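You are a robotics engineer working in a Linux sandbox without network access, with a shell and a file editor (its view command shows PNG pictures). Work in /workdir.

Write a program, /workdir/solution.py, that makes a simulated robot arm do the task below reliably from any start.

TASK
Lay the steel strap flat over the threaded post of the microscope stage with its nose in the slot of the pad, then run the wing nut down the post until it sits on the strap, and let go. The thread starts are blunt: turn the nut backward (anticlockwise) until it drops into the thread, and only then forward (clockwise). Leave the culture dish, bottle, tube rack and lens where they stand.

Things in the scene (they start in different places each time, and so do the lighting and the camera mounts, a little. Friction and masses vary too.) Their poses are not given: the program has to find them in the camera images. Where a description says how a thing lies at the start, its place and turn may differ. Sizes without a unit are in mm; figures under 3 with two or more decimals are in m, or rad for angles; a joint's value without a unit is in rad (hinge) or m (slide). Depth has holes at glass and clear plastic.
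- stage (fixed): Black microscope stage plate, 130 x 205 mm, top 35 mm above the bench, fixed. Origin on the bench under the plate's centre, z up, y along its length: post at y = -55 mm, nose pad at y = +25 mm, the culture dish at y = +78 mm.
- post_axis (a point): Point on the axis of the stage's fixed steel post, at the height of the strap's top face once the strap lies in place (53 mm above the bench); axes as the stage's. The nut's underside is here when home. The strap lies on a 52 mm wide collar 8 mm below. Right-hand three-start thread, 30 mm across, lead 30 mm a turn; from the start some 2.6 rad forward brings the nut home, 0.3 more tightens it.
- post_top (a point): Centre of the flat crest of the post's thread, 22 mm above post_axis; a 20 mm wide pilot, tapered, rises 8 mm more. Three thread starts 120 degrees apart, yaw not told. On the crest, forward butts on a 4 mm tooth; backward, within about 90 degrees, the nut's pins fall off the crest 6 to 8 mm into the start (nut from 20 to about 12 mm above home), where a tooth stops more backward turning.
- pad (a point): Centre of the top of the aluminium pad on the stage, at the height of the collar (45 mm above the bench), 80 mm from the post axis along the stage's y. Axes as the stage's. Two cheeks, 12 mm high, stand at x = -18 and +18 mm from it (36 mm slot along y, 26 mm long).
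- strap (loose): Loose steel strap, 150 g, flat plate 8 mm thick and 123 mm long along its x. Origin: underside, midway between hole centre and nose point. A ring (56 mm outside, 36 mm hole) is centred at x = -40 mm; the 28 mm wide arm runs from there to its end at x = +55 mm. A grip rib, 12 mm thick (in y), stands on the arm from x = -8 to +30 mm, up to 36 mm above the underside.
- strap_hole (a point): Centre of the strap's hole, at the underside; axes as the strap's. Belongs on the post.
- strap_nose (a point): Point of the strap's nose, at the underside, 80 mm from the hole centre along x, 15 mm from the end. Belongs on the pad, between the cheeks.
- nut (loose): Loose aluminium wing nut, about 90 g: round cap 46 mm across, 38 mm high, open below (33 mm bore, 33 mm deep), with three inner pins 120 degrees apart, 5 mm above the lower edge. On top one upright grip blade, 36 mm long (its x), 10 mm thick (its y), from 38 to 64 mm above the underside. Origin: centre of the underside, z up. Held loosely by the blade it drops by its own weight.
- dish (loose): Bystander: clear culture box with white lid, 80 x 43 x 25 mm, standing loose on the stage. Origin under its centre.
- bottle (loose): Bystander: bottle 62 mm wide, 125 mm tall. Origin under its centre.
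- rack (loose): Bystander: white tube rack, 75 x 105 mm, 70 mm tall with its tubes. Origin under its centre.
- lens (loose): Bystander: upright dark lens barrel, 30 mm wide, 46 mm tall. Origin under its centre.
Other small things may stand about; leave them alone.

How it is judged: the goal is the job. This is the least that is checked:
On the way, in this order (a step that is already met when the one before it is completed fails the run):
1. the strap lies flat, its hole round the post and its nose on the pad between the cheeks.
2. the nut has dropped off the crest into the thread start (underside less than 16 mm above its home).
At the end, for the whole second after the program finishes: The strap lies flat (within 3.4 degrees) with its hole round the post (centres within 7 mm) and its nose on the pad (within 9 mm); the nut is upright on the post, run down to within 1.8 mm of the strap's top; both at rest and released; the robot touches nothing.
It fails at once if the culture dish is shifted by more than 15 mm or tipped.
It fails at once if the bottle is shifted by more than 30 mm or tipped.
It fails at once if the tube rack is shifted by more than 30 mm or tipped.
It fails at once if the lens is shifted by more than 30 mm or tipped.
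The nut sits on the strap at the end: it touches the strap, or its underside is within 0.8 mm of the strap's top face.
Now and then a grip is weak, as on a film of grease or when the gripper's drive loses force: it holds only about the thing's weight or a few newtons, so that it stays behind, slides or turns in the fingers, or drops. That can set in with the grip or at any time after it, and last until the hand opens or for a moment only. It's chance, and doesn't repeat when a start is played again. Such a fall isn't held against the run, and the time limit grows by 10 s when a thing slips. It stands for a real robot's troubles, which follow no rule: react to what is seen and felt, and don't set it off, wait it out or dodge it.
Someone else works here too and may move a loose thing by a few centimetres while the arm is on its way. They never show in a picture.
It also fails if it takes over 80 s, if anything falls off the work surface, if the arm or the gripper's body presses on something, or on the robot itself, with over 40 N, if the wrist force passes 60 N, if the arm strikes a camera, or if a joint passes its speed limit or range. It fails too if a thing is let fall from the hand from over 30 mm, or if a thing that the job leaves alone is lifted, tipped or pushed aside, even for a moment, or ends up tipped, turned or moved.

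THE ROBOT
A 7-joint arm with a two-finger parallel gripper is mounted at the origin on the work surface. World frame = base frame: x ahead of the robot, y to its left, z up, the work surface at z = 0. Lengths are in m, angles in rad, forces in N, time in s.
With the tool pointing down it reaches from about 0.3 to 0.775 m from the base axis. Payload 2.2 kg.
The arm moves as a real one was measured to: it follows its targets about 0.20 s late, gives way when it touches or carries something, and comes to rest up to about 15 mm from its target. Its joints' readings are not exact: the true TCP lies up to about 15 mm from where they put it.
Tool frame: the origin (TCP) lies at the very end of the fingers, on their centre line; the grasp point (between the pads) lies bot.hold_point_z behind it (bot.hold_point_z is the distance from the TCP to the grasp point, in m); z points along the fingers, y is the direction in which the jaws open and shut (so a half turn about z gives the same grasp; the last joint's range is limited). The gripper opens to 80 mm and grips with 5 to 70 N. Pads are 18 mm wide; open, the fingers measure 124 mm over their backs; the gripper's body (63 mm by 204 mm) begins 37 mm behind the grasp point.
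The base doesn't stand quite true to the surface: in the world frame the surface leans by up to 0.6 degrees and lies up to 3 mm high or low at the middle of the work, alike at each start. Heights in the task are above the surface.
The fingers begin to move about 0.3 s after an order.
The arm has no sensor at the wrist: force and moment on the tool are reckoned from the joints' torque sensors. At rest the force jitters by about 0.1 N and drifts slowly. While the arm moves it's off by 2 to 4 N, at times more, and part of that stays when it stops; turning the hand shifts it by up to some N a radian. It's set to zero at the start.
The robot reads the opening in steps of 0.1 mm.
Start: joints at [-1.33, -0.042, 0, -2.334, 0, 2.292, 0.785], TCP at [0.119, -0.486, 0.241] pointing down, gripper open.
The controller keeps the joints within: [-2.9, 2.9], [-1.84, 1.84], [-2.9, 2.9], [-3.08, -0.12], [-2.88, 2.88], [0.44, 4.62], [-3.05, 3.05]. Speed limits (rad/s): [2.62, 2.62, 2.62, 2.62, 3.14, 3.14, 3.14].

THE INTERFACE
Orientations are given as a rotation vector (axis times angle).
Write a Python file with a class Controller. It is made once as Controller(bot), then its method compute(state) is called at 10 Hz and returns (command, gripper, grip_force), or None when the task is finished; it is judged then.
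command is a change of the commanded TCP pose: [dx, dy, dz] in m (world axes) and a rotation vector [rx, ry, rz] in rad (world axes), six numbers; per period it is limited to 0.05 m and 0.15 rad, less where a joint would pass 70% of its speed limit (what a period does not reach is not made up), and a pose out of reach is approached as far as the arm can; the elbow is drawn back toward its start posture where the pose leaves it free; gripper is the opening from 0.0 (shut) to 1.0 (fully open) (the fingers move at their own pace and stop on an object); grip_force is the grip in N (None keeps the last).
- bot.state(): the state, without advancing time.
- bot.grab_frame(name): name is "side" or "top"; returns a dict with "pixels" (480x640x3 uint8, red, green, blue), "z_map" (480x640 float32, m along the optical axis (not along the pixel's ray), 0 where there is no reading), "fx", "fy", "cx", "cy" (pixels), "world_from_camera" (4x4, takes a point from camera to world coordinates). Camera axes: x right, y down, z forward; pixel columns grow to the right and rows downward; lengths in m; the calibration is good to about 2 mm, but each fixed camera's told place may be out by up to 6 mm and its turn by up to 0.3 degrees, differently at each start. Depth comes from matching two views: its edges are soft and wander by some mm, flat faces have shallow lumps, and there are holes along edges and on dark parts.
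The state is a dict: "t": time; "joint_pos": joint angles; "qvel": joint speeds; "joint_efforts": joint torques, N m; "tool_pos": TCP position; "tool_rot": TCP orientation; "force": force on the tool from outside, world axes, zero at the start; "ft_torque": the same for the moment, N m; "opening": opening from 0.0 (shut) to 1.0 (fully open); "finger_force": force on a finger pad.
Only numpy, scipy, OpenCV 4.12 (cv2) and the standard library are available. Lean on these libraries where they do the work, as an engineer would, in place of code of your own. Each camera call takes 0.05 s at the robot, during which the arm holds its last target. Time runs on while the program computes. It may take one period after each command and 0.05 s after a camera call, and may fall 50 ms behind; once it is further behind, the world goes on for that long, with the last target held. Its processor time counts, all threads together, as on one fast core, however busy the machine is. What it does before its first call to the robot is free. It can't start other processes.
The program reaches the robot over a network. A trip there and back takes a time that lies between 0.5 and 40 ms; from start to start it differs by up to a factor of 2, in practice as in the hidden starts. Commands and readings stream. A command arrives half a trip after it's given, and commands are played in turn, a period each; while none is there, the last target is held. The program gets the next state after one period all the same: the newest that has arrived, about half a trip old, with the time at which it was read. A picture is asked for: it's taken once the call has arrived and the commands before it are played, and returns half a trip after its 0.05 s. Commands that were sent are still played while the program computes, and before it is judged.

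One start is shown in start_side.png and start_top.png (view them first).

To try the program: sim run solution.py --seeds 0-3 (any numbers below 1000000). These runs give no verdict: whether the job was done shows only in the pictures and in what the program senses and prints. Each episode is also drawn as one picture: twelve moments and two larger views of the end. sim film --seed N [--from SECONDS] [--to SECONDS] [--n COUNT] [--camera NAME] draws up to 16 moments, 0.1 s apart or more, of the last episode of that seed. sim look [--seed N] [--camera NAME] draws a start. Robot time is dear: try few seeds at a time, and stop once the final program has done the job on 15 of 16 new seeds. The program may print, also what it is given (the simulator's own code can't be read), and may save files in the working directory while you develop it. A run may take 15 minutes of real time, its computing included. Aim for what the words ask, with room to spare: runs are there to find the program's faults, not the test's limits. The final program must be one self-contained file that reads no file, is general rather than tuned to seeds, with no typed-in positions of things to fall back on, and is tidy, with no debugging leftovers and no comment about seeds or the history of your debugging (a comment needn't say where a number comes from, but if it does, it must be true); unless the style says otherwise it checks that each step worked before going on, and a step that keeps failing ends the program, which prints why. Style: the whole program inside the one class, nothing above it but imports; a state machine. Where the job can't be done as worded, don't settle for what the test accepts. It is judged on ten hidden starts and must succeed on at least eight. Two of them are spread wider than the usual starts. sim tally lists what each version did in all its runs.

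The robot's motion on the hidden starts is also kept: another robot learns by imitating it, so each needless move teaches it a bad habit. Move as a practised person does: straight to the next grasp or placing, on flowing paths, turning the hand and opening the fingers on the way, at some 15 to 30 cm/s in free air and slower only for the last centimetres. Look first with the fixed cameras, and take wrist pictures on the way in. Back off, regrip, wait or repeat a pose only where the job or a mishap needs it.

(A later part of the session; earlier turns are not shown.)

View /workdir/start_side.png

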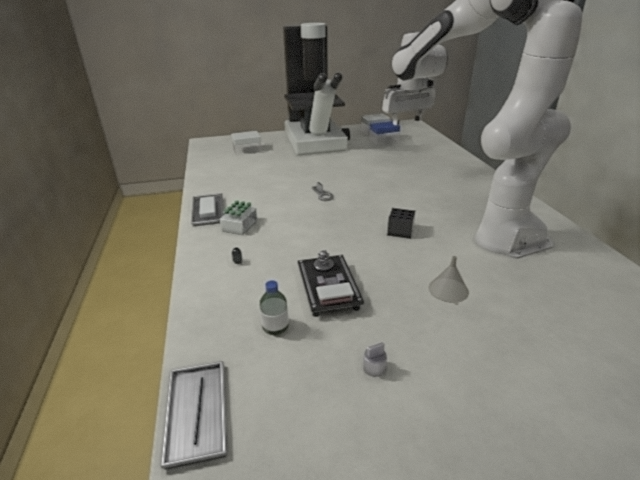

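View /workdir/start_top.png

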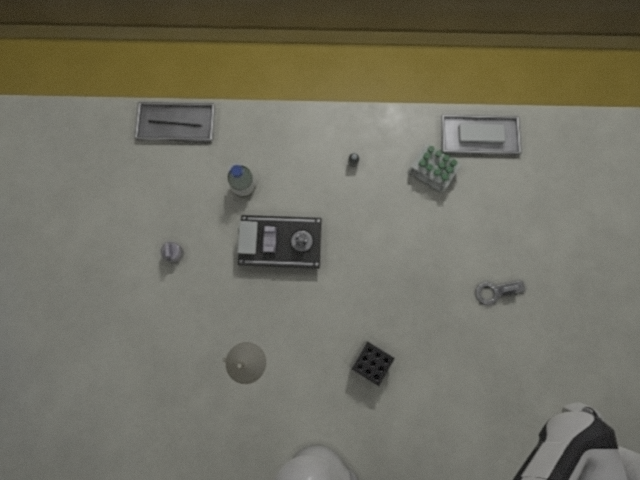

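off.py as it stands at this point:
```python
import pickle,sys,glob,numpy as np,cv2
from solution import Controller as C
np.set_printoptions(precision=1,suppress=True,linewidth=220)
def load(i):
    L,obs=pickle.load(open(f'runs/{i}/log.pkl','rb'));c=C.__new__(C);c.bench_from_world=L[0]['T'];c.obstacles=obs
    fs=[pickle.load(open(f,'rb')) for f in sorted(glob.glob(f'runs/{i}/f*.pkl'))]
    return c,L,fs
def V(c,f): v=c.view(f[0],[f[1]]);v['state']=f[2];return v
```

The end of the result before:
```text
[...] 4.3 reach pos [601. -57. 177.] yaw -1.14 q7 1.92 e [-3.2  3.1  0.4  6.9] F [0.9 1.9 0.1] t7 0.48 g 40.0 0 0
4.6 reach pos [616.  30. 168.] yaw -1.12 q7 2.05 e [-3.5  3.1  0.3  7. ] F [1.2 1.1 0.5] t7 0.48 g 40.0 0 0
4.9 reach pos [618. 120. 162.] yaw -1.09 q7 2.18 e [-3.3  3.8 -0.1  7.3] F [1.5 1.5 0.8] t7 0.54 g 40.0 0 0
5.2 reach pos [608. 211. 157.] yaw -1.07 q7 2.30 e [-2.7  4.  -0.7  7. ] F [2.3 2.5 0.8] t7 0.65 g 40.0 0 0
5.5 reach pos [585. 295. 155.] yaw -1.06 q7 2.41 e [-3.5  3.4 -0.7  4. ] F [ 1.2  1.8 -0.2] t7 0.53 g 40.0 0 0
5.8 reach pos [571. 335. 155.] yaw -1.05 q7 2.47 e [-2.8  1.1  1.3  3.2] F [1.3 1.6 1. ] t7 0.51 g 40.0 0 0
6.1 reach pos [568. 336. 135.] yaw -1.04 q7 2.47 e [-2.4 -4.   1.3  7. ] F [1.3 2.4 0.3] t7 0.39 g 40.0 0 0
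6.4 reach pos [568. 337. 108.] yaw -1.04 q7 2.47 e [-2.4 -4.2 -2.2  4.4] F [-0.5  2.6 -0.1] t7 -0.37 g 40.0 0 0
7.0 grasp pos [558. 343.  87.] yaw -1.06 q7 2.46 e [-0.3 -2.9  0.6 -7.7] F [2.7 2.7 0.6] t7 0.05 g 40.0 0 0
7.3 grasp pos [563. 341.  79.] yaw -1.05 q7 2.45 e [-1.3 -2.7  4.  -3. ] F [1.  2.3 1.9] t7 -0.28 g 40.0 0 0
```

```bash
cd /workdir; cat > a9.py <<'E'
from off import *
from scipy.spatial.transform import Rotation as R
import os
from scipy.optimize import least_squares
def groups(i):
    c,L,fs=load(i);G=[]
    for k in range(4,len(fs)):
        if fs[k][3] not in('reach','carry'):continue
        if fs[k][0]=='top':G.append([])
        G[-1].append(fs[k])
    for g in G:
        t=g[-1][2]['t'];l=[l for l in L if l['st']['t']<g[0][2]['t']][-1];l2=next((l for l in L if l['st']['t']>t+.9),L[-1])
        c.poses=l['poses'];c.offset=l2['off'];yield c,[V(c,f) for f in g],g[0][3],g[0][4],l,l2
def cap(c,v):
    st=v['state'];Rm=R.from_rotvec(st['tool_rot']).as_matrix();p=st['tool_pos']+c.offset-Rm[:,2]*.295
    q=(p-v['origin'])@v['axes'];u0,v0=(q[:2]/q[2]*v['fx']+[v['cx'],v['cy']]).astype(int)-32
    g=v['pixels'][v0:v0+64,u0:u0+64].mean(2);d=np.median(g[26:38,26:38]);yy,xx=np.mgrid[:64,:64];rr=np.hypot(xx-32,yy-32)
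    m=(g<d+.4*(np.median(g[(rr>23)&(rr<26)])-d)).astype(np.uint8);m=cv2.morphologyEx(m,cv2.MORPH_OPEN,np.ones((7,7)));n,lab,s,ce=cv2.connectedComponentsWithStats(m);k=lab[32,32]
    r=c.rays(v,np.array([ce[k,0]+u0]),np.array([ce[k,1]+v0]))[:,0];w=v['origin']+r*(p[2]-v['origin'][2])/r[2]
    return (w-p+c.offset)[:2],np.sqrt(s[k,4]/np.pi)*q[2]/v['fx']
def hfit(c,views,sector=1.3,ymin=-.005,tw=1.):
    st=views[-1]['state'];P=[]
    for v in views[1:]:
        F=R.from_rotvec(v['state']['tool_rot']).as_matrix()*[1,-1,-1];p=(c.cloud(v,True)-v['state']['tool_pos']-c.offset)@F;P.append(p[(abs(p-[0,0,.18])<[.07,.125,.15]).all(1)])
    P=np.vstack(P);base=-st['tool_pos'][:2]@F[:2,:2];base/=np.linalg.norm(base)
    def surf(q,x):
        p=(q-[x[0],x[1],0])@R.from_rotvec(x[2:]).as_matrix();b=c.outline(np.array([[0,0,.01,.0925,0,.008]]),p[:,0],p[:,1])[:,0]
        return np.where(p[:,2]<.1,b,np.hypot(p[:,0],p[:,1])-np.interp(p[:,2],*c.WRIST_PROFILE))
    x=np.zeros(5)
    for m in(.02,.006):
        p=P-[x[0],x[1],0];z=p[:,2];k=(abs(z-.071)<.013)|((abs(z-.15)<.02)&(p[:,1]>ymin))|((abs(z-.225)<.04)&(p[:,:2]@base<.042*np.cos(sector)))
        q=P[k&(abs(surf(P,x))<m)];x=least_squares(lambda x:np.r_[surf(q,x),tw*x[2:]],x,loss='soft_l1',f_scale=.002,x_scale=[1,1,10,10,10]).x
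    return (F[:2,:2]@x[:2]+c.offset[:2]),F@x[2:],len(q)
if __name__=='__main__':
  for i in sys.argv[1:]:
    print(i)
    for c,views,ph,part,l,l2 in groups(i):
        h=c.hand_pose(views[-1]['state']);cp,r=cap(c,views[0]);s=''
        if ph=='carry':
            d=np.mean([c.match(part,c.compose(c.hand_pose(v['state']),l['ih']),[v],[.008,.008,.008,0,0],rounds=5,on_stage=True,hand=c.hand_pose(v['state']))[0]-c.compose(c.hand_pose(v['state']),l['ih']) for v in views[1:]],0);s='held %s'%((d[:2]+c.offset[:2])*1e3)
        a=hfit(c,views,0,-.015);b=hfit(c,views)
        print(' %s %5s'%(ph,part),(h[:2]*1e3).round(),'yaw %.1f'%h[3],'old',a[0]*1e3,'new',b[0]*1e3,b[1]*1e3,b[2],'cap',cp*1e3,'%.1f'%(r*1e3),s)
E
python3 a9.py 119117 121235 121759 121841 120335
```

```text
119117
 reach strap [ 510. -288.] yaw -0.9 old [-1.6  0.7] new [-1.5  1.1] [  0.1   4.4 -12.4] 1566 cap [-0.4  2.1] 30.8 
 carry strap [ 658. -100.] yaw 1.0 old [0.4 1.6] new [0.5 1.6] [ 3.7 -0.9  0.4] 4365 cap [ 0.4 -0.3] 30.3 held [-0.9  7.8]
 reach   nut [565. 217.] yaw 2.1 old [-1.3 -1.2] new [-1.4 -1.1] [-7.6 12.2 10.5] 4748 cap [ 2.1 -1.4] 30.7 
 carry   nut [ 634. -134.] yaw 1.2 old [0.6 0.2] new [0.8 0.2] [-5.4  1.6  7.2] 4161 cap [-0.   0.4] 30.4 held [-1.8  4.5]
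121235
 reach strap [558. 342.] yaw -1.1 old [-12.    4.5] new [-12.    4.5] [-11.3  16.4  18.2] 6309 cap [-7.9  7.3] 30.3 
 carry strap [644.  62.] yaw 2.1 old [-9.9  9.5] new [-9.8  9.5] [10.1  9.6 23.7] 4718 cap [-8.   8.5] 30.3 held [-10.7   9.9]
 reach   nut [ 535. -380.] yaw 1.1 old [-5.2 10. ] new [-3.8  9.6] [ 4.8 -1.9  6.9] 946 cap [-7.7 10.7] 30.4 
 carry   nut [658.  17.] yaw 1.4 old [-7.3  8.5] new [-9.   8.8] [4.3 8.1 9.3] 5441 cap [-7.9  8.2] 30.2 held [-11.7   7.2]
121759
 reach strap [ 534. -185.] yaw -1.6 old [0.7 3.3] new [-0.7  3.4] [10.3 13.4 -0.8] 2148 cap [2.1 1.3] 31.4 
 carry strap [623. -39.] yaw -2.1 old [3.2 0.7] new [-0.4  2.7] [10.1 11.6  5.4] 4008 cap [2.4 0.7] 30.9 held [-1.   2.3]
 reach   nut [468. 307.] yaw 0.4 old [ 0.1 -4.7] new [ 0.2 -4.8] [-18.6   5.6   9.6] 5912 cap [ 4.2 -1.6] 32.3 
 carry   nut [607. -65.] yaw 1.3 old [6.7 0.7] new [5.6 1.3] [ 6.3 -2.3 24.2] 4341 cap [2.9 0.1] 31.0 held [1.1 4.1]
121841
 reach strap [421. 374.] yaw -1.0 old [-6.7 -7.8] new [-6.7 -7.8] [-13.3  20.9   6.1] 6783 cap [-4.  -6.6] 31.0 
 carry strap [582.  33.] yaw -1.5 old [-4.8 -5.6] new [-6.7 -5.5] [-4.4 22.6  9.2] 5620 cap [-3.5 -5.1] 31.4 held [-5.3 -1.2]
 reach   nut [ 557. -197.] yaw 0.2 old [ 2.9 -3.3] new [ 1.7 -2.6] [ 15.9 -10.6   1.5] 1385 cap [-3.2 -4.6] 31.3 
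 carry   nut [578. -10.] yaw 1.4 old [-0.2 -4.6] new [-1.1 -4.3] [ 3.8 -4.4 10. ] 5135 cap [ 1.9 -7. ] 33.4 held [-3.   5.4]
120335
 reach strap [ 521. -313.] yaw -0.4 old [-3.9  1. ] new [-4.2  1.6] [-1.3 -1.1  2. ] 1367 cap [-5.7 -0.1] 31.1 
 carry strap [575.  25.] yaw -1.8 old [-7.4  0.1] new [-11.5   1.3] [ 7.8 40.8 -2.5] 5460 cap [-4.  -0.8] 31.4 held [-6.5  0.3]
 reach   nut [440. 289.] yaw 0.4 old [-4.1 -4.6] new [-4.1 -4.6] [-19.1  11.1   3.9] 9200 cap [-1.7 -1.7] 32.1 
 carry   nut [566. -11.] yaw 1.4 old [-3.4 -0.4] new [-3.3 -0.3] [-2.2  0.1 -6.5] 5080 cap [-3.5 -1.4] 31.6 held [-5.7  3.3]
```

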